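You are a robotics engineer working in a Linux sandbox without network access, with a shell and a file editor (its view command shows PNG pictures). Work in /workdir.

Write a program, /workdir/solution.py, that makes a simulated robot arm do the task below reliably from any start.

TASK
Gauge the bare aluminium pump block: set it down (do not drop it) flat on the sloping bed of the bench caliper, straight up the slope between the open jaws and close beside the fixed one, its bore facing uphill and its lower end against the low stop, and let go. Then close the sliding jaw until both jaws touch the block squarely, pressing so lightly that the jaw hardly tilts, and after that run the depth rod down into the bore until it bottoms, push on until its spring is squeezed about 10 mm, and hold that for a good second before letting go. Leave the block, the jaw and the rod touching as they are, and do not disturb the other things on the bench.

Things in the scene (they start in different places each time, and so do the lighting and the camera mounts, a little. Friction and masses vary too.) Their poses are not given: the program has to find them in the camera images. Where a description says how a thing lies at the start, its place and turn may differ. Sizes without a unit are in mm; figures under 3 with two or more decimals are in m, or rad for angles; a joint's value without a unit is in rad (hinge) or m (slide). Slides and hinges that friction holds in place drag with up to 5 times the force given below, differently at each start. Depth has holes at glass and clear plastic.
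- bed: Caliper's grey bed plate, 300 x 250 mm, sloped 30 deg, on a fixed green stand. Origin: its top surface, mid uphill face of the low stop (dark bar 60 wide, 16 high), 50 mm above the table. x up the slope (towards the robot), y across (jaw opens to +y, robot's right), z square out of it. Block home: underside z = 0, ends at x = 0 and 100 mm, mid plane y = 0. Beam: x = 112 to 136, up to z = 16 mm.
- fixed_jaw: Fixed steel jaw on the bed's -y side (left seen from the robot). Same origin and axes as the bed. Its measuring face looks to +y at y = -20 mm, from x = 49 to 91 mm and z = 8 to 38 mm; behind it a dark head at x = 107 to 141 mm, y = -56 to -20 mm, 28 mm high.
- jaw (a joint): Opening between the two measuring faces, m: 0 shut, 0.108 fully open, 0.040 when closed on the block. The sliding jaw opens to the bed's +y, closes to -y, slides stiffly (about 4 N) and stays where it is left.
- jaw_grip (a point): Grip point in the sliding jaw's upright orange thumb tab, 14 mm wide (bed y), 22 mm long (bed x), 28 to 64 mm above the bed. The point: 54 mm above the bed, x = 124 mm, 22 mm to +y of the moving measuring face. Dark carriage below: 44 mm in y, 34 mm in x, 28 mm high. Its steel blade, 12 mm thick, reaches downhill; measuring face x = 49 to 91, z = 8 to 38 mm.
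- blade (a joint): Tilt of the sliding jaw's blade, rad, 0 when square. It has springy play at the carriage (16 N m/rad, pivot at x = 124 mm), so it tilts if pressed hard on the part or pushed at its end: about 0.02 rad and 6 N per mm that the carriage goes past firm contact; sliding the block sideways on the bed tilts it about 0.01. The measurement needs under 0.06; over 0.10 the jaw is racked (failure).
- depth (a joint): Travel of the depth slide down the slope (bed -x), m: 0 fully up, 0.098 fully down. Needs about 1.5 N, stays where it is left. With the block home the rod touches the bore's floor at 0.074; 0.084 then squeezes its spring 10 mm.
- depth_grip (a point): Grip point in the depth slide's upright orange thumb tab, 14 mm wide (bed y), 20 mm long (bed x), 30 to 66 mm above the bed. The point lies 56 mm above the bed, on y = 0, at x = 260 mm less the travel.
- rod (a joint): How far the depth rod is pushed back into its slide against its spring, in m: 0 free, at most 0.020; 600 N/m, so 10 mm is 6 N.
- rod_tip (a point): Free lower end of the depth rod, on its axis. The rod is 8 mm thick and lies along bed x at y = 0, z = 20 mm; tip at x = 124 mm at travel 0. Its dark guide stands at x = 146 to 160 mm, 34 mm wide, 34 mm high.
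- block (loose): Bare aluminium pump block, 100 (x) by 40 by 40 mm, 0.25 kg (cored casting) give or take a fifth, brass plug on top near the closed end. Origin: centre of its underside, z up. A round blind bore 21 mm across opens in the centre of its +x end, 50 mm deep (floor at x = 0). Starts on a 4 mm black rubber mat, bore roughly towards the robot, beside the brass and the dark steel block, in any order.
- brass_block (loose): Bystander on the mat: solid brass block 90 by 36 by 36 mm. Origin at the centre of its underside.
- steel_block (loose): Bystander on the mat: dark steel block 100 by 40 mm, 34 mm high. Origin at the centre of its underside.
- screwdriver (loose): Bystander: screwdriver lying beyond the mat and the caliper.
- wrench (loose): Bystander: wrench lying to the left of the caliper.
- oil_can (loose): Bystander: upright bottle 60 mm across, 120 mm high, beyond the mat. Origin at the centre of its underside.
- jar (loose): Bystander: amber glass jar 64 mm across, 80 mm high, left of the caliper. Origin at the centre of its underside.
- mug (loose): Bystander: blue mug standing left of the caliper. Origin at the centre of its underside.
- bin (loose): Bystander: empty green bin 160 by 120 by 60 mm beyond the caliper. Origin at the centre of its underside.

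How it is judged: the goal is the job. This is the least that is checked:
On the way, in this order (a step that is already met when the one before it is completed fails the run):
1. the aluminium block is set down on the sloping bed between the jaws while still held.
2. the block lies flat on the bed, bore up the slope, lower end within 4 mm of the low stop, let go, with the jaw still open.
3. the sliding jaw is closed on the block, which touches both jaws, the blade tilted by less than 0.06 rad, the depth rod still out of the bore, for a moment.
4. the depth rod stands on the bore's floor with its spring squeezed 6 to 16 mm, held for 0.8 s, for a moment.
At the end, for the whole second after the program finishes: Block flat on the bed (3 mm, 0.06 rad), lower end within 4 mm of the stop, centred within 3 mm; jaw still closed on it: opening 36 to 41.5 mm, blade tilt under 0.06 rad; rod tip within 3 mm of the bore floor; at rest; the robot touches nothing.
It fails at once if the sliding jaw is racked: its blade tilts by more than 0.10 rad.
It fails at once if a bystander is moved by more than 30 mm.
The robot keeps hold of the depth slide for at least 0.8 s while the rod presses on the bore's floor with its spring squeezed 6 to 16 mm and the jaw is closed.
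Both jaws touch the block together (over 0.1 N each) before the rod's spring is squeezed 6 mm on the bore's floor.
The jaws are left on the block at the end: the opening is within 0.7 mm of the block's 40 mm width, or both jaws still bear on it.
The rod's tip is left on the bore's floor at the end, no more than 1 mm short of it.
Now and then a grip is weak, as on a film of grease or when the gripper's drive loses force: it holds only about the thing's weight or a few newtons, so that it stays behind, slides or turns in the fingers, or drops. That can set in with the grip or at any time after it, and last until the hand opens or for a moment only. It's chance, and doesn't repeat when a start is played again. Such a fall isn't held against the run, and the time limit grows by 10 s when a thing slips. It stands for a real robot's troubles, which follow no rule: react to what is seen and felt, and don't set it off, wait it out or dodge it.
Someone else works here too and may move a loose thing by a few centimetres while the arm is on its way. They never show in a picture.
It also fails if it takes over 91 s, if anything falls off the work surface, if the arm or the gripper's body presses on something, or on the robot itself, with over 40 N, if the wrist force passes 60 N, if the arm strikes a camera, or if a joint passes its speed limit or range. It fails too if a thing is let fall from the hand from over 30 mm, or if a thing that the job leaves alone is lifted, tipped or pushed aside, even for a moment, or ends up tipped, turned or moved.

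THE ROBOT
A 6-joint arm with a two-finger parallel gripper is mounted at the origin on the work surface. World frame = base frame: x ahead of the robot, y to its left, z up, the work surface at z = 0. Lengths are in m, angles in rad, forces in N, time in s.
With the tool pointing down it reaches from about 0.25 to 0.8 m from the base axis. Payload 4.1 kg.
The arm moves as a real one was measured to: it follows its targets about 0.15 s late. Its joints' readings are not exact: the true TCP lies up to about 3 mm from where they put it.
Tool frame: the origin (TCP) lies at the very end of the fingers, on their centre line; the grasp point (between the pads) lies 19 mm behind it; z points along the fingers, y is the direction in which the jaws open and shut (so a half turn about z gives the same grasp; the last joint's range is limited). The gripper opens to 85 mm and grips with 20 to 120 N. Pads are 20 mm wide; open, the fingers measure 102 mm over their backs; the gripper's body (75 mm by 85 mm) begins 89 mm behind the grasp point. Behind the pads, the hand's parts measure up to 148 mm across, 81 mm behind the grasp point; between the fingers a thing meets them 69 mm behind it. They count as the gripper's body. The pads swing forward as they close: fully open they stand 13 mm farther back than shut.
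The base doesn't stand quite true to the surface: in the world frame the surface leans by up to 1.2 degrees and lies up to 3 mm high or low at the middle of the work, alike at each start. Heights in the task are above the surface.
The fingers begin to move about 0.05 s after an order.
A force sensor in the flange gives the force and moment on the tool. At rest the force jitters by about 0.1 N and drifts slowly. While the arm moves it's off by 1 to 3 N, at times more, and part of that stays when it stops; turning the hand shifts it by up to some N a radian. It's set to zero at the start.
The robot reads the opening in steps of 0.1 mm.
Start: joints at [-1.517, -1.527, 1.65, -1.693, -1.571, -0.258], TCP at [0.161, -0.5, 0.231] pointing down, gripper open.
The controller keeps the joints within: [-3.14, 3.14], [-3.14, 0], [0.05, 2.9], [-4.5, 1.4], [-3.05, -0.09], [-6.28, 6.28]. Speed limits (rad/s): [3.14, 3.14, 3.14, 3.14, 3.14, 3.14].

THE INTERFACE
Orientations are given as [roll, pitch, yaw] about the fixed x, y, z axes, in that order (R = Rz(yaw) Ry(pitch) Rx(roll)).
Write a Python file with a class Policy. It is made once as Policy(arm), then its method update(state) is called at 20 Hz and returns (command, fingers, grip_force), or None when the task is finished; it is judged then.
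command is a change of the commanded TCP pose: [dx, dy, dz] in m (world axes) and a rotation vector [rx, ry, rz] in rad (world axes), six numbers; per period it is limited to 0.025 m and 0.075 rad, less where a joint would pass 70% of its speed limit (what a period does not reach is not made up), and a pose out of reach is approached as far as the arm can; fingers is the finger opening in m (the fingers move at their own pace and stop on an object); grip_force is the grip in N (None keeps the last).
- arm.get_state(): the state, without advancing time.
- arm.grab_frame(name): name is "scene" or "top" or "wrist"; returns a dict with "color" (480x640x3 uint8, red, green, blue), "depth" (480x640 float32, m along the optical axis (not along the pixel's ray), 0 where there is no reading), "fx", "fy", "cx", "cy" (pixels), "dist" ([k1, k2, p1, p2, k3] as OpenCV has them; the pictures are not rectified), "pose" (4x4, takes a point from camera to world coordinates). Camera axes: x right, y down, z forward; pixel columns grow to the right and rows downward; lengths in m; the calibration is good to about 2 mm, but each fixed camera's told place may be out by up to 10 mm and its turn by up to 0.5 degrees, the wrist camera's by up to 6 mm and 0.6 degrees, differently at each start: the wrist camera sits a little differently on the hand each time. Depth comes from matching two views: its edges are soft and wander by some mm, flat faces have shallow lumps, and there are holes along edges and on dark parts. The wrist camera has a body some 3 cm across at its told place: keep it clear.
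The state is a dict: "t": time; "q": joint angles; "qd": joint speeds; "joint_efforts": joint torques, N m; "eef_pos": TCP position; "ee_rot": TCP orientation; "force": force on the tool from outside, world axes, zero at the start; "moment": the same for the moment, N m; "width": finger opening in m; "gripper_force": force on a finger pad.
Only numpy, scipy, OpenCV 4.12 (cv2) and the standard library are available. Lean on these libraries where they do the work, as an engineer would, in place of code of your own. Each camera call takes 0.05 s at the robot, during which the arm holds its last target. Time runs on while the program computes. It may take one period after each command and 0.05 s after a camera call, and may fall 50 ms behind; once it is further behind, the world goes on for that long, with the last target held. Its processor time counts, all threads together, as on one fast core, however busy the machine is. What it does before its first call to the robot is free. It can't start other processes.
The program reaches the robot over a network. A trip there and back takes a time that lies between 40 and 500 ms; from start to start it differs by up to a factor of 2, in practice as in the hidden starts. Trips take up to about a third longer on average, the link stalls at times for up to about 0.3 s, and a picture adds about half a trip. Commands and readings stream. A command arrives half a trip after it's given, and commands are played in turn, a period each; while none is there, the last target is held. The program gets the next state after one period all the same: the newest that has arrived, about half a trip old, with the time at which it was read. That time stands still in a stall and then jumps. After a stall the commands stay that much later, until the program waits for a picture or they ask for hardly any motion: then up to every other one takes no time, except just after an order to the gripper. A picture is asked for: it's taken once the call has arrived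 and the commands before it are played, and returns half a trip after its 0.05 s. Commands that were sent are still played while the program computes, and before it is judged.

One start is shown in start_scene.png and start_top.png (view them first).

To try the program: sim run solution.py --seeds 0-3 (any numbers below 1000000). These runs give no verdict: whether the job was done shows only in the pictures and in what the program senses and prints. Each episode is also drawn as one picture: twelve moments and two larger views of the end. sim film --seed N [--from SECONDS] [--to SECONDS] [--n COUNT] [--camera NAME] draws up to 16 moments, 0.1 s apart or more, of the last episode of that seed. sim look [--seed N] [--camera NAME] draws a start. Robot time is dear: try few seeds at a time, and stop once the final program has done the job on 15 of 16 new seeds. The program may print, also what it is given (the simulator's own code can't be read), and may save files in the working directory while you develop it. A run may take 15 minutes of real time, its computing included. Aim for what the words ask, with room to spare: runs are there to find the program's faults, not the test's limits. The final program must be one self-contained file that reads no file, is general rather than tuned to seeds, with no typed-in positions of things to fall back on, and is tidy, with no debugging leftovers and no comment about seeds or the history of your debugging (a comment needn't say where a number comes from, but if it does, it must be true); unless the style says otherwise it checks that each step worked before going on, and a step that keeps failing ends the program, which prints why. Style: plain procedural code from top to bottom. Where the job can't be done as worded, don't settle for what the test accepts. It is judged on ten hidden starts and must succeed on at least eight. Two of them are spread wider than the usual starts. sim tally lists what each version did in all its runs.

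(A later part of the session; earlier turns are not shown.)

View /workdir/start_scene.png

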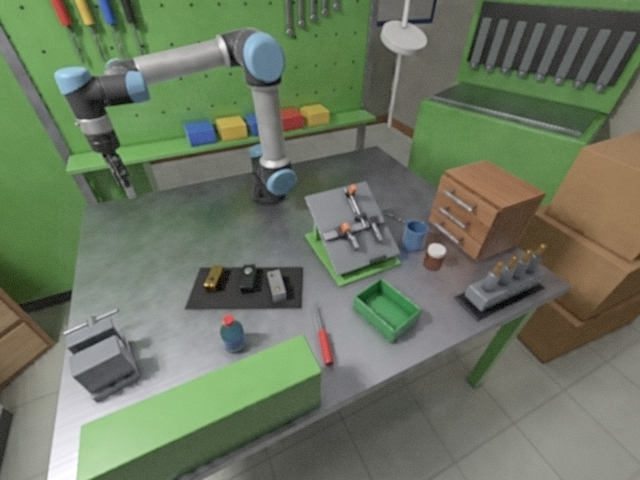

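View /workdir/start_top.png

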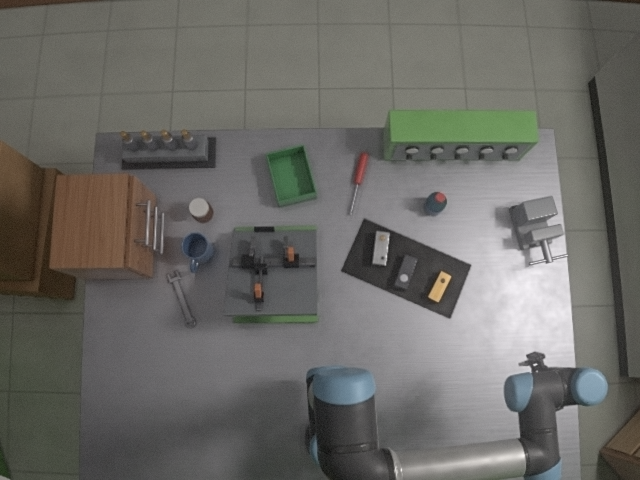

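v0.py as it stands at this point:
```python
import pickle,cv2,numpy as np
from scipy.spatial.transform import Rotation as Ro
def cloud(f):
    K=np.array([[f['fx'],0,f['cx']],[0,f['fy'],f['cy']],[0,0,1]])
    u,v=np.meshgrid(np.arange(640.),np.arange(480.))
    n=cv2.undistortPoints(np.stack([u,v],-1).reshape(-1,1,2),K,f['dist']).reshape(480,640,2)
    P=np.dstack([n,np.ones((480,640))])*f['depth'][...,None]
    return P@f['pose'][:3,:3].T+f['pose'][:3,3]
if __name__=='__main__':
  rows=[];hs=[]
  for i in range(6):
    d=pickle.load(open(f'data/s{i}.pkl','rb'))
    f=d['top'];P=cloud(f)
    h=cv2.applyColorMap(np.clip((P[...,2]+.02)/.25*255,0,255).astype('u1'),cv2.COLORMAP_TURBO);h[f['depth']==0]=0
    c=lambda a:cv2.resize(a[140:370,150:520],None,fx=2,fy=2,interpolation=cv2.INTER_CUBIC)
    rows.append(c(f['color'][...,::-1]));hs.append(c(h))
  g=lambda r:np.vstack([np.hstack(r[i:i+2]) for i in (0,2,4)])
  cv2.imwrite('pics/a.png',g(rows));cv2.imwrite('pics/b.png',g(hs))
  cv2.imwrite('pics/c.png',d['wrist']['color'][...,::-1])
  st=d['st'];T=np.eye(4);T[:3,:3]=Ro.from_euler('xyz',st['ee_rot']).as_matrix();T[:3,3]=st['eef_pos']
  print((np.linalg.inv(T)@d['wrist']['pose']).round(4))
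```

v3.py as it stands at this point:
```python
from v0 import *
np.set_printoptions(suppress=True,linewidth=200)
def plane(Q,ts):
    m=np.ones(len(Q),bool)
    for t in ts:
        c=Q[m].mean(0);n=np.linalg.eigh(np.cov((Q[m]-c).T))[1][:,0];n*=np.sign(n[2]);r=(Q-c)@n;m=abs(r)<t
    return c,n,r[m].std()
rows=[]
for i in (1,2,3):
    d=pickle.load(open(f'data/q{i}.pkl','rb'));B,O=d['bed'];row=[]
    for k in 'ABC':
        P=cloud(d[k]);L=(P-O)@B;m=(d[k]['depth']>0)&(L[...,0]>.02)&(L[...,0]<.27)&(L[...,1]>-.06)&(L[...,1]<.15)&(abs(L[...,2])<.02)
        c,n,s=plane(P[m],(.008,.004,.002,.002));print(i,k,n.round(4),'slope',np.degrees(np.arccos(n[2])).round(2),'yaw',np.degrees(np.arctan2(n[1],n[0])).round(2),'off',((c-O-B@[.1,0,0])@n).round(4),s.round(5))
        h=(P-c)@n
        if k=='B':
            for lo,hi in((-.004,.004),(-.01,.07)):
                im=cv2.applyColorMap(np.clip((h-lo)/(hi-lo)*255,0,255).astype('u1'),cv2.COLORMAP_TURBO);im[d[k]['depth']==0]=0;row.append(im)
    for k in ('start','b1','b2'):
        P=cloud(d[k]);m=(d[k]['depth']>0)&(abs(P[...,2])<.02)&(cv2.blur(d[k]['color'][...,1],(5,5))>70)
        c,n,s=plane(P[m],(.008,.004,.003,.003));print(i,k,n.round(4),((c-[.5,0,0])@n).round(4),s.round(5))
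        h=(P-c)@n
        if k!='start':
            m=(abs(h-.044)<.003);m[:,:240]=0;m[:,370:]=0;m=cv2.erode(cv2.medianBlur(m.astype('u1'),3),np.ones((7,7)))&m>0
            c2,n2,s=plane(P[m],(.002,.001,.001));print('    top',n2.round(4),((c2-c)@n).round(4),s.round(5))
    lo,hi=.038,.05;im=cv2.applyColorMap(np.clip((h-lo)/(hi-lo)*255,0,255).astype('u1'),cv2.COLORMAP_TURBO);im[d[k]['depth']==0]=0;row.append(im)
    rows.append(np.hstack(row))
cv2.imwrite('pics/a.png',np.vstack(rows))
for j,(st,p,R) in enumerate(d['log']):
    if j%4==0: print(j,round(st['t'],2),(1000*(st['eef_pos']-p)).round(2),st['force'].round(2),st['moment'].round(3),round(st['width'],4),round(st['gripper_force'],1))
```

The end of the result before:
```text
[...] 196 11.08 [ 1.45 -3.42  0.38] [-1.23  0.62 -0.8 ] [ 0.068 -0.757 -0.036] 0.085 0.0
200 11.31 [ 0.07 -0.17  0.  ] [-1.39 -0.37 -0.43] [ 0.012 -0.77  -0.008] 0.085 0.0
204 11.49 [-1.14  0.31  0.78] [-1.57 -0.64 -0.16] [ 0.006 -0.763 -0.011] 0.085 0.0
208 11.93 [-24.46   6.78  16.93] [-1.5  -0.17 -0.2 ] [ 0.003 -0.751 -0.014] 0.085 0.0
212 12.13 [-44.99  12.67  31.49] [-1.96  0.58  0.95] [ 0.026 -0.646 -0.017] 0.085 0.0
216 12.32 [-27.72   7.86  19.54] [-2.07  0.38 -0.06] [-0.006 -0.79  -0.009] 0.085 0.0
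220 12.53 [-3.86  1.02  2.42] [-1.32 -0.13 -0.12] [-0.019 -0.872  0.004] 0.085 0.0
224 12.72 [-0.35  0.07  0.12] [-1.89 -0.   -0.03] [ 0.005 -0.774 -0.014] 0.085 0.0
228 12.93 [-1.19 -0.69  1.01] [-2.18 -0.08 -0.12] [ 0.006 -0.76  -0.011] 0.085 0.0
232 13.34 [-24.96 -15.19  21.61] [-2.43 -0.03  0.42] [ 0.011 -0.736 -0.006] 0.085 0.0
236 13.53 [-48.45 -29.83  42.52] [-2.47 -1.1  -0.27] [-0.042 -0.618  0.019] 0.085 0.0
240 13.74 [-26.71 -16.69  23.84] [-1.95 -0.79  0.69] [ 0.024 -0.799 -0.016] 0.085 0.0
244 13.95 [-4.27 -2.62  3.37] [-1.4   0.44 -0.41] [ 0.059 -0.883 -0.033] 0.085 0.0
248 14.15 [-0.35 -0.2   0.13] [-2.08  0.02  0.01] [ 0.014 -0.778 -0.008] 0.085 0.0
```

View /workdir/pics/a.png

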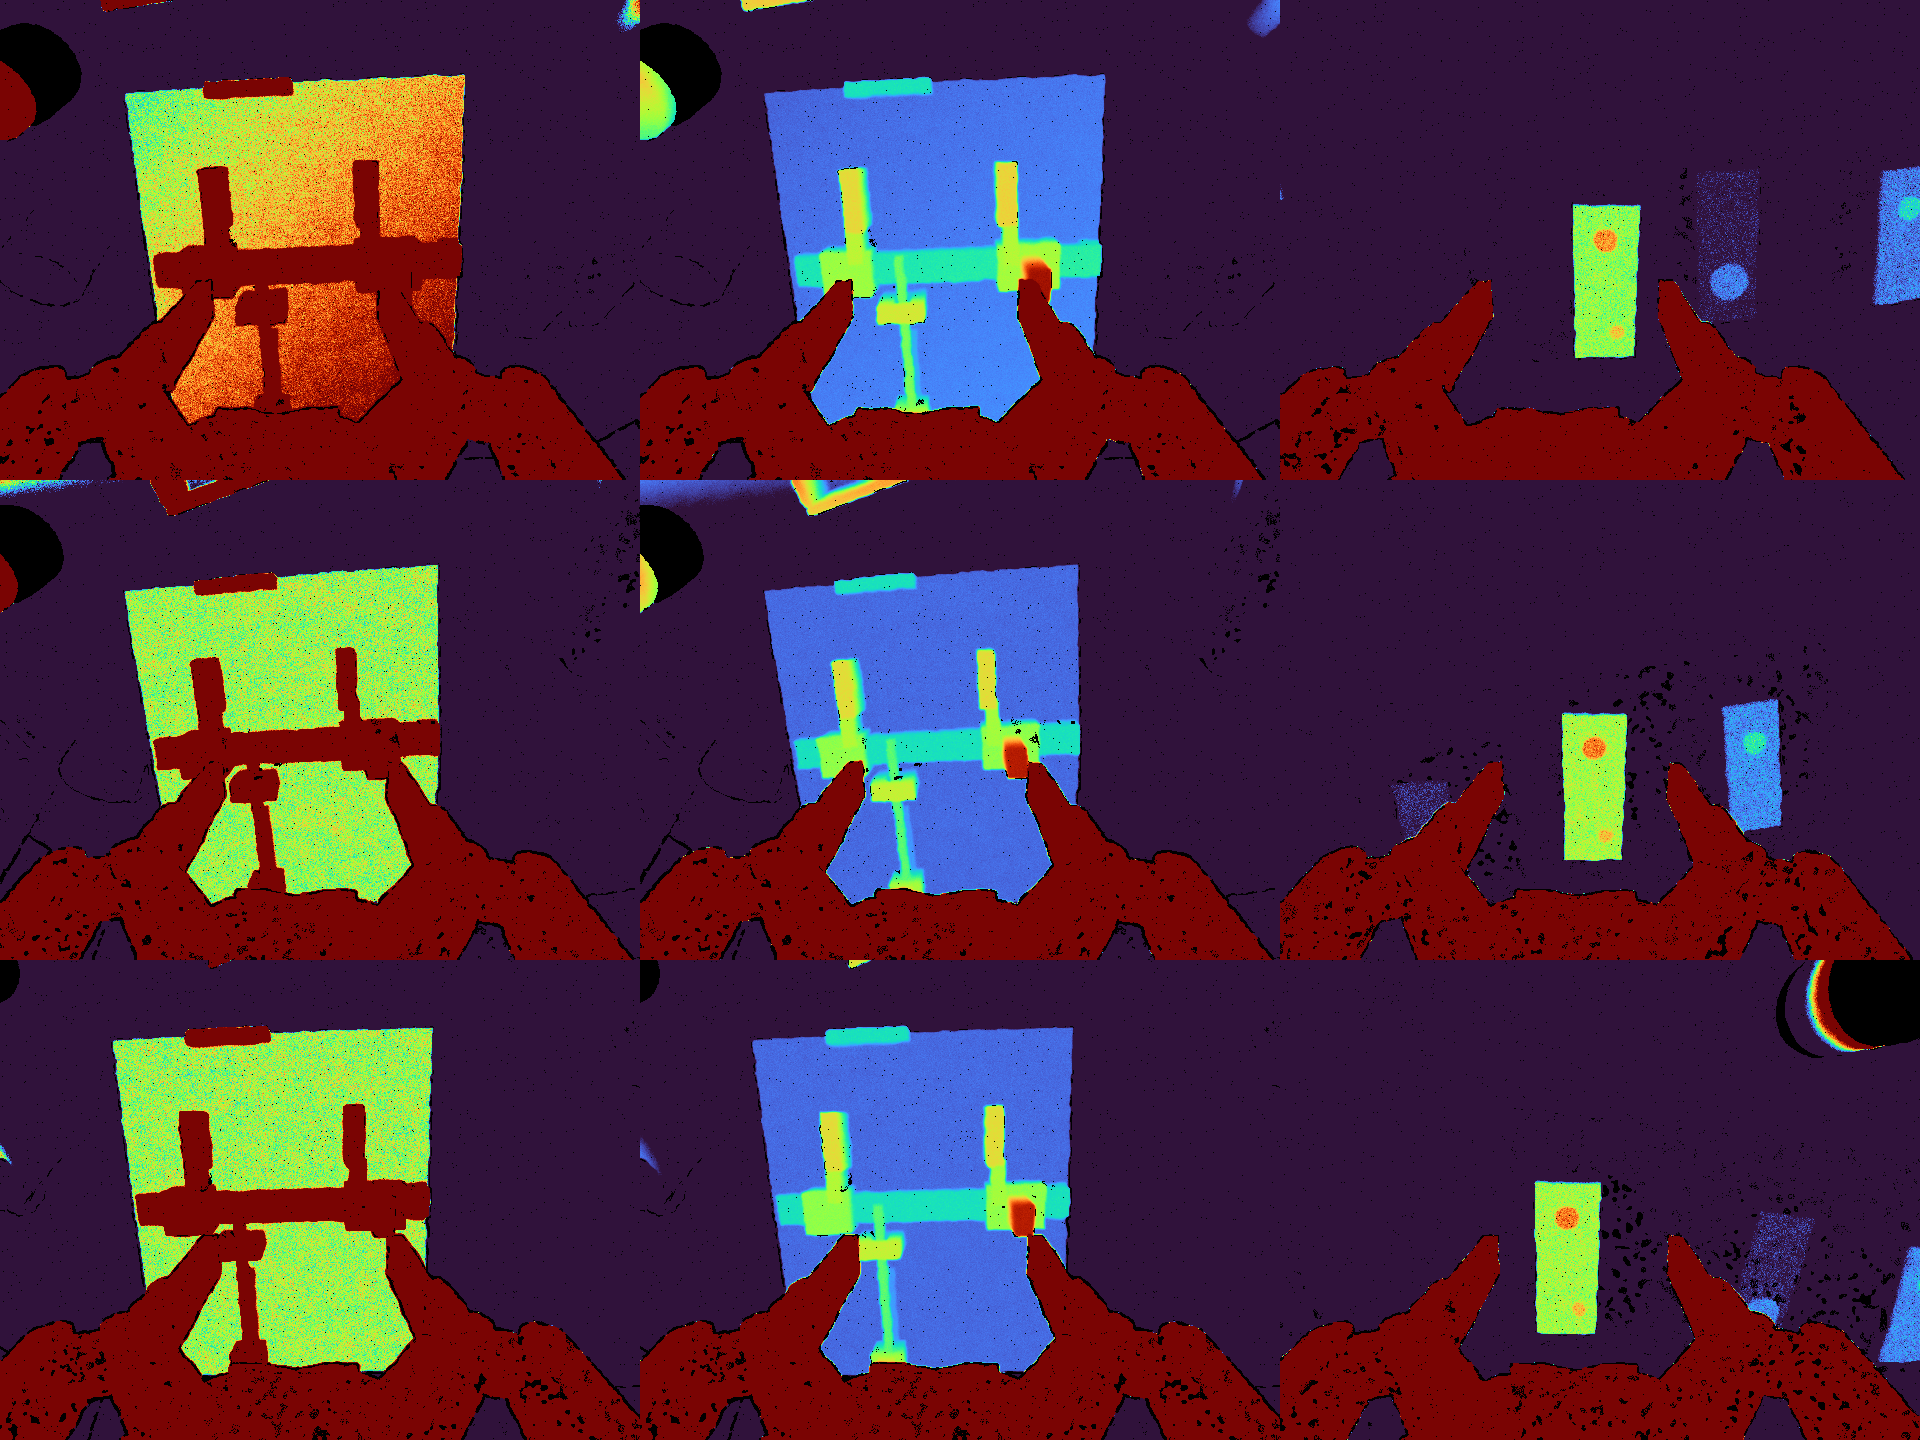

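```bash
cd /workdir; cat > v4.py <<'E'
from v0 import *
np.set_printoptions(suppress=True,linewidth=200)
rows=[]
for i in range(6):
    d=pickle.load(open(f'data/s{i}.pkl','rb'));f=d['wrist'];st=d['st']
    R=Ro.from_euler('xyz',st['ee_rot']).as_matrix();L=((cloud(f)-st['eef_pos'])@R)[f['depth']>0]*1000
    L=L[(L[:,2]>-70)&(L[:,2]<10)&(abs(L[:,0])<35)&(abs(L[:,1])<70)]
    im=np.full((330,1500,3),255,'u1')
    for p in L:
        c=(255,0,0) if p[1]<0 else (0,0,255)
        cv2.circle(im,(int(300+p[1]*4),int(290+p[2]*4)),0,c)
        cv2.circle(im,(int(750+p[0]*4),int(290+p[2]*4)),0,c)
        if -42<p[2]<-20: cv2.circle(im,(int(1200+p[1]*4),int(160-p[0]*4)),0,c)
    rows.append(im)
    o=[]
    for s in(-1,1):
        Q=L[L[:,1]*s>0];M=Q[(Q[:,2]>-42)&(Q[:,2]<-22)]
        fx=np.percentile(M[:,0],85);fx=np.median(M[abs(M[:,0]-fx)<1.5,0])
        y=np.median(M[(M[:,0]<fx-4)&(M[:,0]>fx-16),1])
        T=Q[(Q[:,0]>fx-20)&(abs(Q[:,1]-y)<1.5)&(Q[:,2]>-42)]
        o+=[fx,np.percentile(M[:,0],1),y,np.percentile(T[:,2],99)]
    print(i,np.round(o,2),round(o[6]-o[2],2))
cv2.imwrite('pics/a.png',np.vstack(rows[:4]))
def plane(Q,ts):
    m=np.ones(len(Q),bool)
    for t in ts:
        c=Q[m].mean(0);n=np.linalg.eigh(np.cov((Q[m]-c).T))[1][:,0];n*=np.sign(n[2]);r=(Q-c)@n;m=abs(r)<t
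    return c,n,r[m].std()
d=pickle.load(open(f'data/q3.pkl','rb'));B,O=d['bed'];im=np.zeros((1400,1200,3),'u1');A=[]
for k in 'ABC':
    P=cloud(d[k]);L=(P-O)@B;m=(d[k]['depth']>0)&(L[...,0]>.02)&(L[...,0]<.27)&(L[...,1]>-.06)&(L[...,1]<.15)&(abs(L[...,2])<.02)
    c,z,s=plane(P[m],(.008,.004,.002,.002));y=np.cross(z,[-.0066,-.0075,1]);y/=np.linalg.norm(y);B2=np.c_[np.cross(y,z),y,z]
    L=(P[d[k]['depth']>0]-O)@B2;L[:,2]-=(c-O)@z;A.append(L[(L[:,2]>-.005)&(L[:,2]<.07)])
L=np.vstack(A);L=L[np.argsort(L[:,2])]*1000
col=cv2.applyColorMap(((L[:,2]+5)/75*255).astype('u1')[:,None],cv2.COLORMAP_TURBO)[:,0]
for a in(0,1):
  for b in(0,1): im[np.clip((L[:,0]+30)*4+a,0,1399).astype(int),np.clip((L[:,1]+110)*4+b,0,1199).astype(int)]=col
im[120::200]=200;im[:,40::200]=200
cv2.imwrite('pics/b.png',im)
E
python3 v4.py
```

View /workdir/pics/a.png

View /workdir/pics/b.png

```text
0 [  6.28 -25.89 -41.31 -16.18   6.17 -22.89  44.29 -16.09] 85.6
1 [  6.97 -16.75 -46.49 -16.09   7.71 -23.59  38.46 -16.15] 84.95
2 [  4.92 -19.74 -42.   -12.99   4.44 -22.21  43.65 -12.6 ] 85.65
3 [  9.71 -16.73 -42.7  -15.72   9.64 -20.57  43.   -16.9 ] 85.7
4 [ 10.42 -15.85 -42.74  -9.77  11.01 -19.67  42.73  -6.05] 85.47
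5 [ 14.06 -14.38 -41.56 -10.65  13.52 -17.85  44.14 -11.33] 85.7
```

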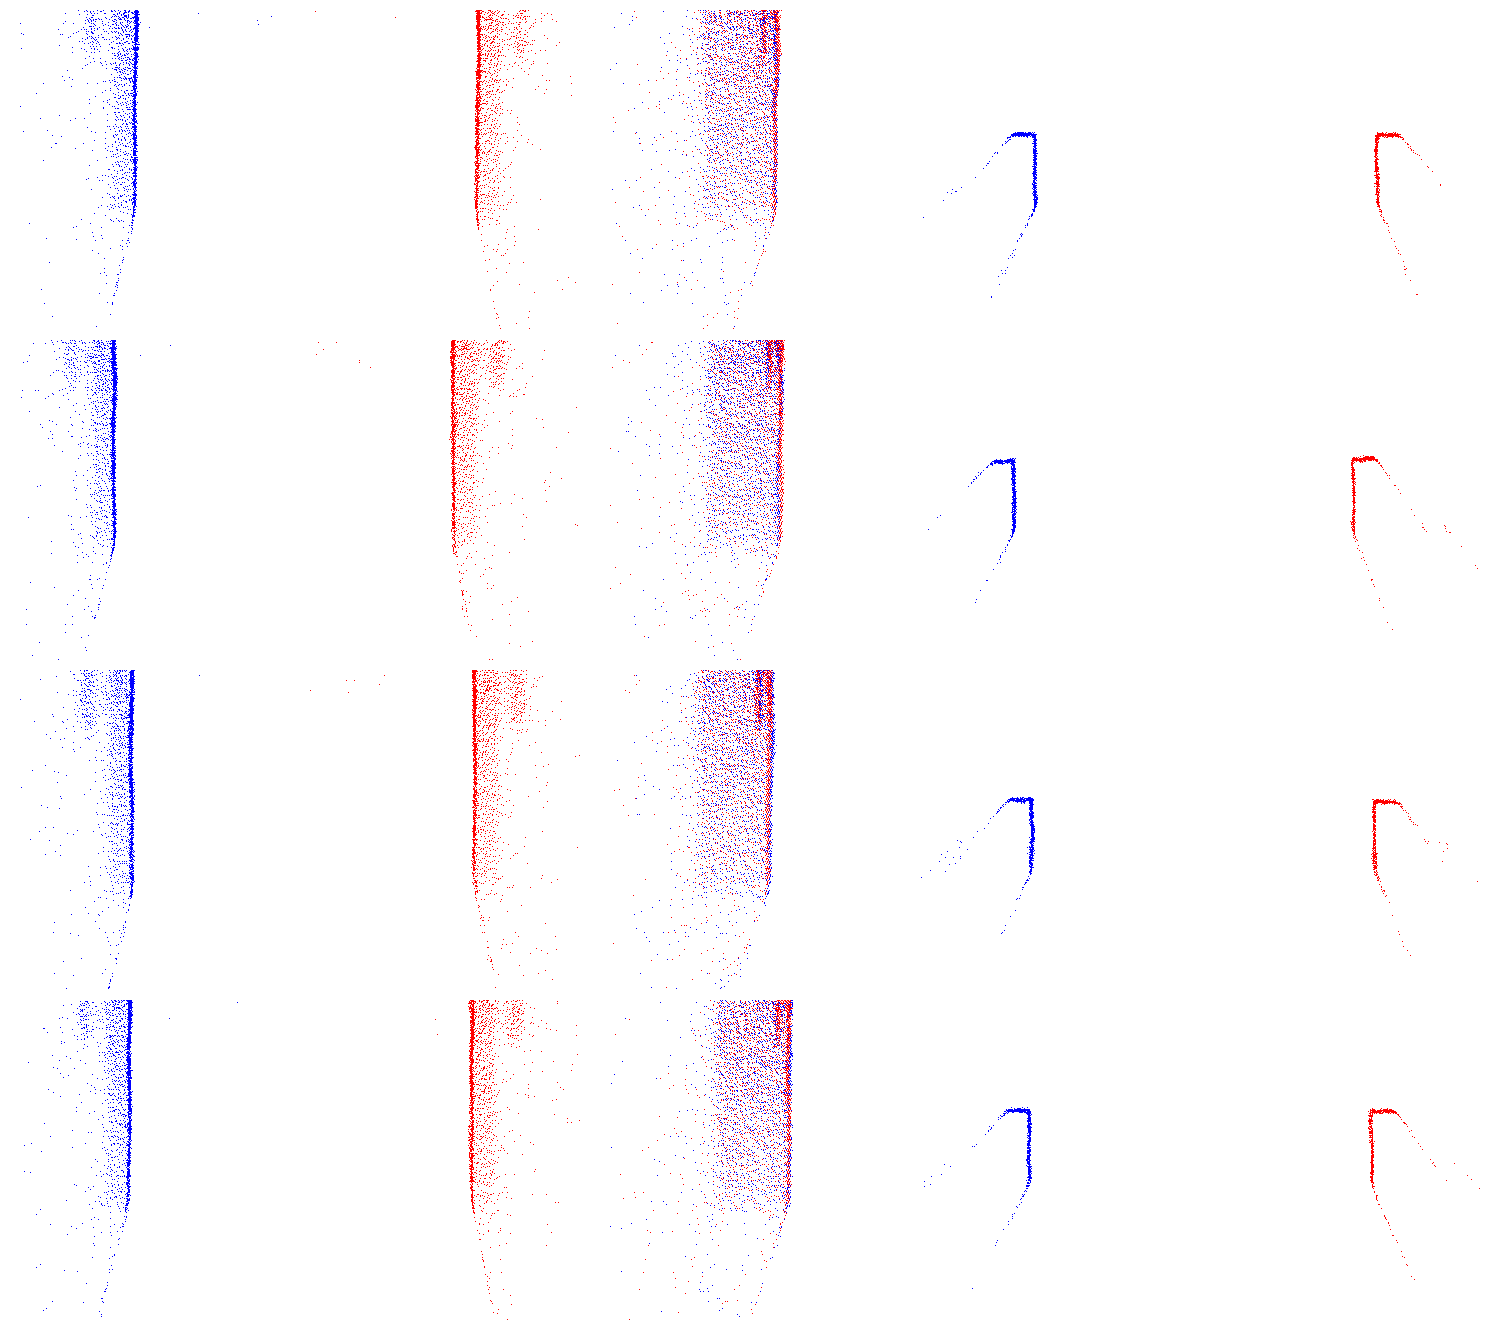

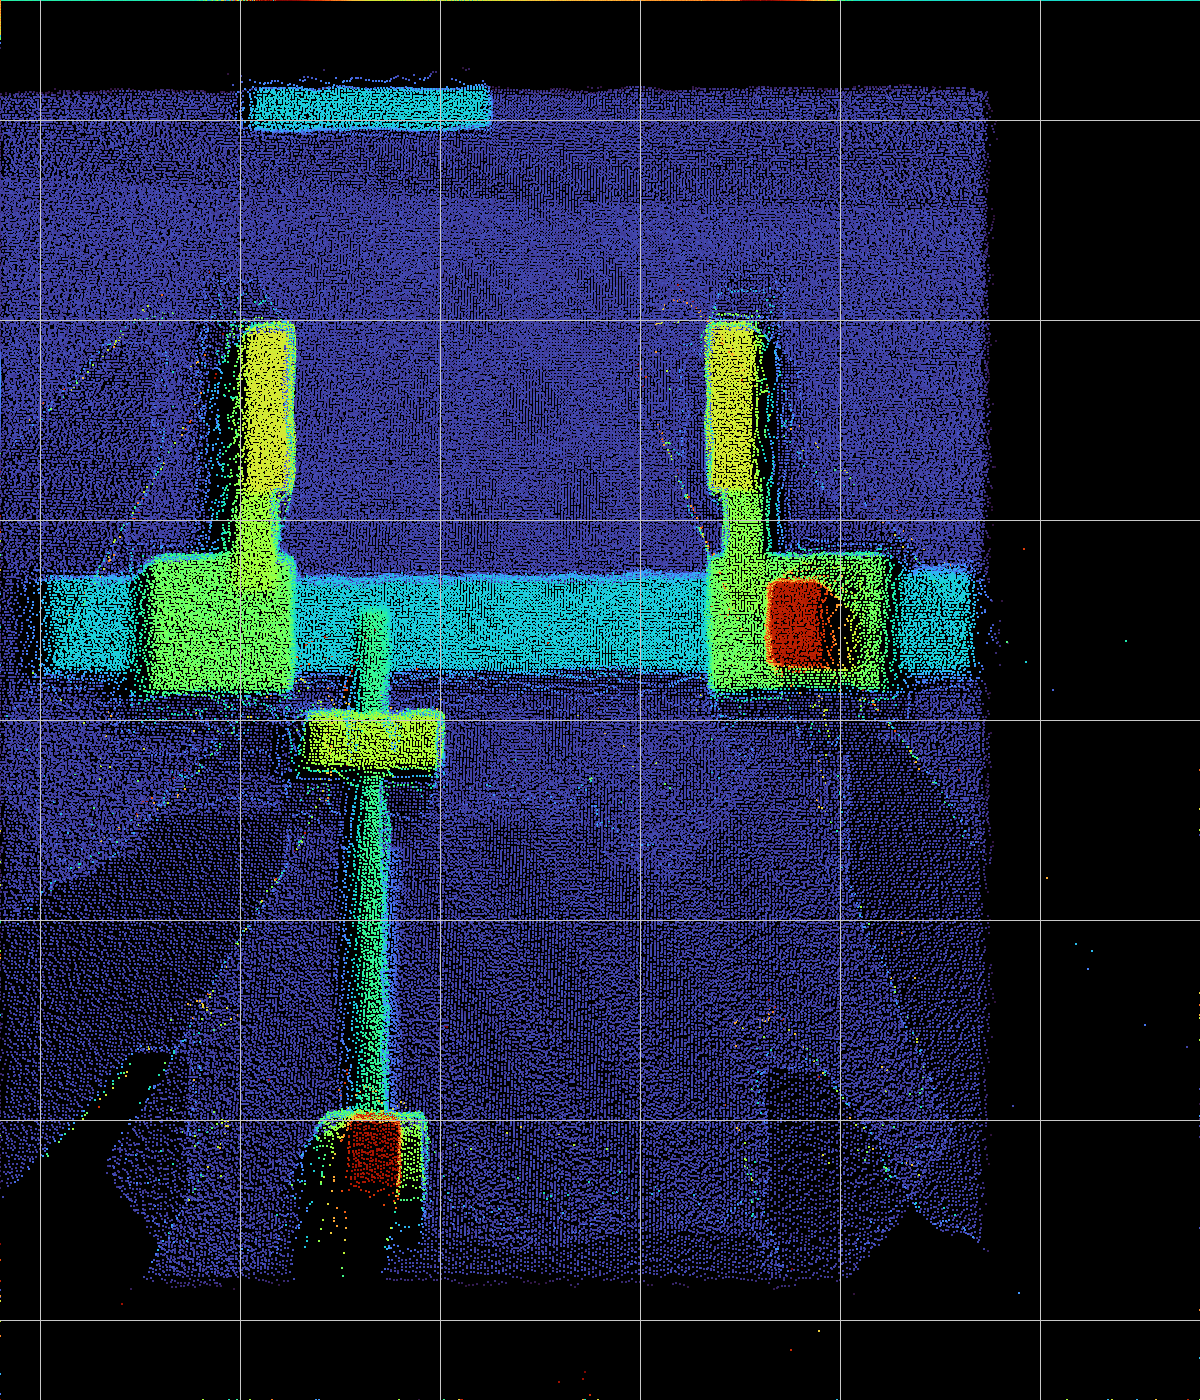

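```bash
cd /workdir; mkdir -p src; cat > src/a_head.py <<'E'
"""Gauge the aluminium pump block in the bench caliper.

The top camera finds things roughly, the wrist camera's depth measures them, and
the last millimetres are felt with the force sensor. The job (see `job` at the
end) is a generator that yields one command per control period.

Poses are 4x4 matrices. Lengths are in m unless they are multiplied by MM.
"""
from types import SimpleNamespace

import cv2
import numpy as np
from scipy.ndimage import convolve1d
from scipy.optimize import least_squares
from scipy.spatial.transform import Rotation, Slerp

MM = 0.001
PERIOD = 0.05
UP = np.array([0.0, 0.0, 1.0])

# Shapes, as lists of boxes [low corner, high corner].
CALIPER = MM * np.array([                 # in the bed frame
    [[-10, -30, 0], [0, 30, 16]],         # low stop
    [[49, -32, 8], [91, -20, 38]],        # fixed jaw
    [[107, -56, 0], [141, -20, 28]],      # its head
    [[112, -80, 0], [136, 150, 16]],      # beam
    [[146, -17, 0], [160, 17, 34]]])      # rod guide
PLATE = MM * np.array([[[-10, -95, -10], [290, 155, 0]]])
JAW = MM * np.array([                     # in the bed frame, at opening 0
    [[113, -5, 28], [135, 9, 64]],        # thumb tab
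    [[107, -20, 0], [141, 24, 28]],       # carriage
    [[49, -20, 8], [91, -8, 38]]])        # blade
DEPTH_TAB = MM * np.array([[[250, -7, 30], [270, 7, 66]]])   # at travel 0
BLOCK = MM * np.array([[[-50, -20, -20], [50, 20, 20]]])     # bore at +x, plug at +z

BLOCK_HOME = MM * np.array([50, 0, 20])   # the block's centre in the bed frame
BLOCK_WIDTH = 40 * MM
ROD_BOTTOMS = 74 * MM                     # depth travel with the block home
ROD_SQUEEZE = 10 * MM
ROD_SPRING = 600.0                        # N/m

# The fingers hold the block near its closed end, so that they stay downhill of
# the jaws. The hand leans uphill: square to the bed it can be out of reach.
BLOCK_GRIP = MM * np.array([-29, 0, -10])
LEAN = np.radians(20)
FULLY_OPEN = 85 * MM

robot = SimpleNamespace()


class JobFailed(Exception):
    """A step cannot be done, or keeps failing."""


# ---------------------------------------------------------------- geometry

def make_pose(position=(0, 0, 0), rotation=None):
    pose = np.eye(4)
    pose[:3, 3] = position
    if rotation is not None:
        pose[:3, :3] = rotation
    return pose


def turn(rotation_vector):
    return Rotation.from_rotvec(rotation_vector).as_matrix()


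def unit(vector):
    return vector / np.linalg.norm(vector)


def axes_from(z, x):
    """Rotation with the given z axis and its x axis as near to x as it can be."""
    y = unit(np.cross(z, x))
    return np.column_stack([np.cross(y, z), y, z])


def to_world(pose, points):
    return np.asarray(points) @ pose[:3, :3].T + pose[:3, 3]


def to_local(pose, points):
    return (points - pose[:3, 3]) @ pose[:3, :3]


def shifted(pose, offset):
    """The pose moved by an offset given in world axes."""
    return make_pose(offset) @ pose


def difference(start, end):
    """Translation and rotation vector, in world axes, from one pose to another."""
    rotation = Rotation.from_matrix(end[:3, :3] @ start[:3, :3].T)
    return np.concatenate([end[:3, 3] - start[:3, 3], rotation.as_rotvec()])


def near(a, b, distance, angle):
    gap = difference(a, b)
    return np.linalg.norm(gap[:3]) < distance and np.linalg.norm(gap[3:]) < angle


def hand_at(frame, point, lean=LEAN):
    """Tool pose at a point of a frame: down its z, leaning to its +x, closing along its y."""
    return frame @ make_pose(point, turn([0, np.pi + lean, 0]))


def box_distance(points, boxes):
    """Signed distance of N points from a shape."""
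    beyond = (np.abs(points.T - boxes.mean(axis=1)[..., None])
              - (boxes[:, 1] - boxes[:, 0])[..., None] / 2)
    outside = np.sqrt((np.maximum(beyond, 0) ** 2).sum(axis=1))
    return (outside + np.minimum(beyond.max(axis=1), 0)).min(axis=0)


def thinned(points, count):
    return points[np.linspace(0, len(points) - 1, min(count, len(points))).astype(int)]


def fit_plane(points, tolerance):
    """Centre and upward normal of the plane that holds the most points."""
    points = thinned(points, 3000)
    a, b, c = points[np.random.default_rng(0).integers(len(points), size=(3, 80))]
    normals = np.cross(b - a, c - a)
    distances = np.abs(points @ normals.T - (a * normals).sum(axis=1))
    votes = distances < tolerance * np.linalg.norm(normals, axis=1)
    inliers = votes[:, votes.sum(axis=0).argmax()]
    for _ in range(3):
        centre = points[inliers].mean(axis=0)
        normal = np.linalg.eigh(np.cov(points[inliers].T))[1][:, 0]
        inliers = np.abs((points - centre) @ normal) < tolerance
    return centre, normal * np.sign(normal[2])


def fit_shape(points, boxes, pose, free=range(6), reach=(6 * MM, 2 * MM)):
    """Refine a shape's pose on the points within reach of it.

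    `free` lists what may change: 0-2 shifts along its axes, 3-5 turns about them.
    """
    def change(values):
        full = np.zeros(6)
        full[list(free)] = values
        return make_pose(full[:3] * MM, turn(full[3:] * 0.02))

    for limit in reach:
        local = to_local(pose, points)
        local = thinned(local[box_distance(local, boxes) < limit], 2500)
        if len(local) < 20:
            break
        fit = least_squares(
            lambda values: box_distance(to_local(change(values), local), boxes) / MM,
            np.zeros(len(free)), loss="cauchy", f_scale=limit / MM / 3,
            ftol=1e-4, max_nfev=20)
        pose = pose @ change(fit.x)
    return pose


E
cat > src/b_see.py <<'E'
# ---------------------------------------------------------------- seeing

def look(camera):
    """Take a picture: colour as HSV and a world point per pixel (NaN in holes)."""
    frame = robot.arm.grab_frame(camera)
    depth = np.where(frame["depth"] > 0, frame["depth"], np.nan)
    if camera not in robot.rays:
        matrix = np.array([[frame["fx"], 0, frame["cx"]],
                           [0, frame["fy"], frame["cy"]], [0, 0, 1]])
        pixels = np.indices(depth.shape, dtype=np.float32)[::-1].reshape(2, -1).T
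        rays = cv2.undistortPoints(pixels[:, None].copy(), matrix, np.asarray(frame["dist"]))
        robot.rays[camera] = cv2.convertPointsToHomogeneous(rays).reshape(*depth.shape, 3)
    pose = frame["pose"] @ robot.camera_fix if camera == "wrist" else frame["pose"]
    return SimpleNamespace(
        points=cv2.transform(robot.rays[camera] * depth[..., None], pose[:3]),
        hsv=cv2.cvtColor(cv2.blur(frame["color"], (3, 3)), cv2.COLOR_RGB2HSV))


def seen_from(frame, view):
    """The view's point image in the coordinates of a frame."""
    return cv2.transform(view.points, np.linalg.inv(frame)[:3])


def within(image, low, high):
    """Mask of the pixels whose three values all lie between low and high."""
    return cv2.inRange(image, tuple(map(float, low)), tuple(map(float, high))) > 0


def orange(view):
    return within(view.hsv, (3, 80, 50), (16, 255, 255))


def patches(mask, least):
    """The connected patches of a mask with at least so many pixels, largest first."""
    _, labels, stats, _ = cv2.connectedComponentsWithStats(mask.astype(np.uint8))
    areas = stats[1:, cv2.CC_STAT_AREA]
    return [labels == i + 1 for i in np.argsort(-areas) if areas[i] >= least]


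def calibrate_wrist_camera():
    """Correct the wrist camera's told mount by where it sees the open fingers."""
    tool = tool_pose()
    camera = robot.arm.grab_frame("wrist")["pose"]
    points = seen_from(tool, look("wrist"))
    corners = []
    for low_y, high_y in ((-0.058, -0.033), (0.033, 0.058)):
        finger = points[within(points, (-0.02, low_y, -0.044), (0.02, high_y, 0))]
        if len(finger) < 200:
            raise JobFailed("the wrist camera does not show the fingers")
        middle = finger[finger[:, 2] < -0.022]
        front = np.percentile(middle[:, 0], 85)
        front = np.median(middle[np.abs(middle[:, 0] - front) < 1.5 * MM, 0])
        pad = finger[np.abs(finger[:, 0] - (front - 9 * MM)) < 7 * MM]
        face = np.median(pad[:, 1])
        tip = np.percentile(pad[np.abs(pad[:, 1] - face) < 0.5 * MM, 2], 99.5)
        corners.append([front, face, tip])
    across = np.subtract(*corners[::-1])
    seen = make_pose(np.mean(corners, axis=0), turn([0, 0, -across[0] / across[1]]))
    fix = make_pose([10 * MM, 0, -13 * MM]) @ np.linalg.inv(seen)
    mount = np.linalg.inv(tool) @ camera
    robot.camera_fix = np.linalg.inv(mount) @ fix @ mount


def find_table(view):
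    """Frame on the work surface, below the world's origin."""
    centre, normal = fit_plane(
        view.points[within(view.points, (0.2, -0.6, -0.03), (0.9, 0.6, 0.03))], 4 * MM)
    return make_pose(UP * (centre @ normal) / normal[2], axes_from(normal, [1, 0, 0]))


def find_bed(view):
    """Rough bed frame from the top view: the sloping plate that carries the orange tabs."""
    table = find_table(view)
    raised = within(seen_from(table, view), (0.15, -0.6, 0.06), (0.95, 0.6, 0.27))
    for tab in patches(raised & orange(view), 12):
        spot = np.median(view.points[tab], axis=0)
        around = raised & within(view.points, spot - [0.12, 0.12, 1], spot + [0.2, 0.12, 1])
        if tab.sum() > 250 or around.sum() < 1000:
            continue
        centre, normal = fit_plane(view.points[around], 5 * MM)
        if abs(np.degrees(np.arccos(normal @ table[:3, 2])) - 30) > 5:
            continue
        plane = make_pose(centre, axes_from(normal, table[:3, 2]))
        stop_x = (50 * MM - to_local(table, centre)[2]) / np.sin(np.radians(30))
        x, y, _ = to_local(plane, spot)
        if x - stop_x > 0.2:              # the depth slide's tab, which marks y = 0
            return plane @ make_pose([stop_x, y, 0])
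    raise JobFailed("the caliper is not in the top camera's picture")


def measure_bed(view, bed, reach=(3 * MM, 2 * MM)):
    """Refine the bed frame in a wrist view."""
    plate = within(seen_from(bed, view), (0, -0.08, -0.025), (0.28, 0.14, 0.025))
    if plate.sum() < 5000:
        raise JobFailed("the wrist camera does not show the caliper's bed")
    centre, normal = fit_plane(view.points[plate], 1.5 * MM)
    origin = bed[:3, 3] + normal * ((centre - bed[:3, 3]) @ normal)
    bed = make_pose(origin, axes_from(normal, bed[:3, 0]))
    local = seen_from(bed, view)
    parts = within(local, (-0.03, -0.1, 0.009), (0.18, 0.16, 0.0392))
    return fit_shape(thinned(view.points[parts], 5000), CALIPER, bed, (0, 1, 5), reach)


def measure_slide(view, bed, boxes, axis):
    """How far a slide, whose first box is its orange tab, is shifted along a bed axis."""
    local = seen_from(bed, view)
    low, high = boxes[0] + MM * np.array([[-5, -5, 25], [5, 5, 5]])
    low[axis], high[axis] = low[axis] - 0.1, high[axis] + 0.11
    tabs = patches(orange(view) & within(local, low, high), 100)
    if not tabs:
        raise JobFailed("the wrist camera does not show a thumb tab")
    shift = np.median(local[tabs[0]][:, axis]) - boxes[0, :, axis].mean()
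    slide = shifted(bed, bed[:3, axis] * shift)
    slide = fit_shape(view.points[within(local, low - [0, 0, 0.01], high)], boxes[:1], slide,
                      (axis,))
    return to_local(bed, slide[:3, 3])[axis]


def find_block(view, region, least):
    """Pose of the brightest grey thing in a region that has a face of the block, or None.

    The z axis is square to that face; which end has the bore is left open.
    """
    for brightness in (150, 125, 100, 80, 60, 40):
        mask = region & within(view.hsv, (0, 0, brightness), (180, 60, 255))
        for patch in patches(mask, least):
            points = view.points[patch]
            centre, normal = fit_plane(points, 4 * MM)
            face = make_pose(centre, axes_from(normal, [1, 0, 0]))
            flat = to_local(face, points)
            flat = flat[np.abs(flat[:, 2]) < 4 * MM, :2]
            middle, sides, angle = cv2.minAreaRect((flat / MM).astype(np.float32))
            if not (88 < max(sides) < 112 and 30 < min(sides) < 50):
                continue
            angle = np.radians(angle + 90 * (sides[1] > sides[0]))
            return face @ make_pose(MM * np.array([*middle, -20]), turn([0, 0, angle]))
    return None


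E
cat > t1.py <<'E'
import pickle,time
exec(open('src/a_head.py').read()+open('src/b_see.py').read())
np.set_printoptions(suppress=True,precision=2,linewidth=200)
class A:
    def grab_frame(s,n): return s.f
robot.arm=A();robot.rays={}
def tool_pose(): return make_pose(st['eef_pos'],Rotation.from_euler('xyz',st['ee_rot']).as_matrix())
def L(f,n='wrist'): robot.arm.f=f;return look(n)
def rel(a,b): d=difference(np.eye(4),np.linalg.inv(a)@b);return np.r_[d[:3]*1000,np.degrees(d[3:])]
for i in range(6):
    d=pickle.load(open(f'data/s{i}.pkl','rb'));st=d['st'];robot.camera_fix=np.eye(4);robot.arm.f=d['wrist'];calibrate_wrist_camera();print(i,'fix',rel(np.eye(4),robot.camera_fix))
    t=time.process_time();v=L(d['top'],'top');bed=find_bed(v);tb=find_table(v);b=find_block(v,within(seen_from(tb,v),(.2,-.65,.028),(.85,0,.052)),150);print(bed[:3,3]*1000,b[:3,3]*1000,time.process_time()-t)
    if i not in(1,2,3): continue
    d=pickle.load(open(f'data/q{i}.pkl','rb'));st=d['start']['st'];robot.camera_fix=np.eye(4);robot.arm.f=d['start'];calibrate_wrist_camera();print(i,'fix',rel(np.eye(4),robot.camera_fix))
    for k in 'ABC':
        t=time.process_time();v=L(d[k]);b2=measure_bed(v,bed,(.02,.006,.002));t=time.process_time()-t
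        print('  ',k,rel(bed,b2),round(t,2),k!='C' and measure_slide(v,b2,JAW,1)*1000,k=='A' and measure_slide(v,b2,DEPTH_TAB,0)*1000)
    for k in('b1','b2','b3'):
        t=time.process_time();v=L(d[k]);tb=find_table(v);m=within(seen_from(tb,v),(.2,-.65,.012),(.85,0,.052));c=find_block(v,m,1000)
        if c is None: print('none');continue
        c2=fit_shape(v.points[m],BLOCK,c)
        print('  ',k,rel(b,c),rel(b,c2),round(time.process_time()-t,2))
E
OMP_NUM_THREADS=1 python3 t1.py
```

```text
0 fix [-1.55 -4.51  2.42  0.    0.02 -0.06]
[665.78 151.39  62.88] [ 511.01 -348.95   28.05] 0.07549010899999997
1 fix [ 4.55 -3.46  3.19 -0.   -0.11  0.45]
[686.45 195.99  52.57] [ 453.61 -173.94   20.72] 0.03255787200000004
1 fix [ 4.74 -3.33  2.68 -0.   -0.13  0.5 ]
   A [-0.48 11.    4.68  1.21 -0.17  1.02] 0.12 91.65623275154641 -12.19242338648753
   B [-0.91 11.22  4.82  1.18 -0.21  1.02] 0.12 91.54159271917393 False
   C [-1.38 10.71  5.02  1.18 -0.2   0.93] 0.1 False False
   b1 [  8.08 -17.04   6.58  -6.72  -1.64  -0.68] [  7.12 -17.08   6.63  -6.79  -1.67  -0.48] 0.05
   b2 [  9.02 -16.52   6.09  -6.89  -1.68  -0.91] [  7.93 -17.13   6.15  -6.57  -1.65  -0.47] 0.06
   b3 [  8.82 -16.52   6.07  -6.98  -1.63  -0.93] [  8.03 -16.94   6.13  -6.91  -1.62  -0.66] 0.06
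2 fix [-1.19 -5.34 -0.58  0.    0.08 -0.32]
[671.49 199.23  61.93] [ 511.02 -245.33   28.7 ] 0.03724750399999999
2 fix [-1.25 -5.24 -0.66  0.    0.1  -0.39]
   A [  5.86   3.43 -11.95   0.39  -0.11  -0.11] 0.11 93.10030454268882 -10.308573527903121
   B [  6.24   4.35 -12.13   0.4   -0.11  -0.21] 0.1 92.68681818138593 False
   C [  6.15   4.17 -11.72   0.38  -0.11  -0.07] 0.1 False False
   b1 [ 5.36  4.21 -5.28 -1.96 -0.5   0.65] [ 5.19  4.36 -5.24 -1.97 -0.47  0.5 ] 0.05
   b2 [ 5.84  2.12 -5.   -1.52 -0.39  1.61] [ 4.85  4.4  -5.04 -2.13 -0.52  1.39] 0.06
   b3 [ 4.71  3.62 -5.05 -1.83 -0.51  1.31] [ 4.79  4.2  -5.   -2.   -0.51  0.95] 0.06
3 fix [-0.2  -1.58  5.02  0.    0.01 -0.04]
[612.   167.09  62.03] [ 629.59 -194.32   33.68] 0.028386219000000157
3 fix [-0.14 -1.44  4.25  0.    0.03 -0.12]
   A [ -2.17 -17.34  -8.36   0.25  -0.55   1.58] 0.13 104.61834097743105 -2.9448627357960624
   B [ -1.83 -16.99  -8.     0.27  -0.53   1.82] 0.12 104.33538717889857 False
   C [ -2.05 -15.97  -7.61   0.29  -0.51   1.53] 0.11 False False
   b1 [  1.77 -12.08  -7.94  -1.16  -3.62  -2.97] [  2.02 -12.    -7.93  -0.88  -3.62  -2.92] 0.05
   b2 [  0.94 -12.15  -7.82  -1.18  -3.67  -3.94] [  1.7  -11.65  -7.77  -1.04  -3.7   -3.17] 0.06
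   b3 [  1.06 -12.23  -7.8   -1.06  -3.73  -3.97] [  1.72 -11.06  -7.77  -1.19  -3.72  -3.52] 0.06
4 fix [ 0.46  1.08 -1.15 -0.   -0.09  0.37]
[663.79 146.45  51.27] [ 515.63 -275.58   19.98] 0.03199853399999997
5 fix [-1.65  3.84  0.16  0.    0.08 -0.34]
[604.63 248.99  53.4 ] [ 532.33 -197.62   19.18] 0.03345590399999976
```

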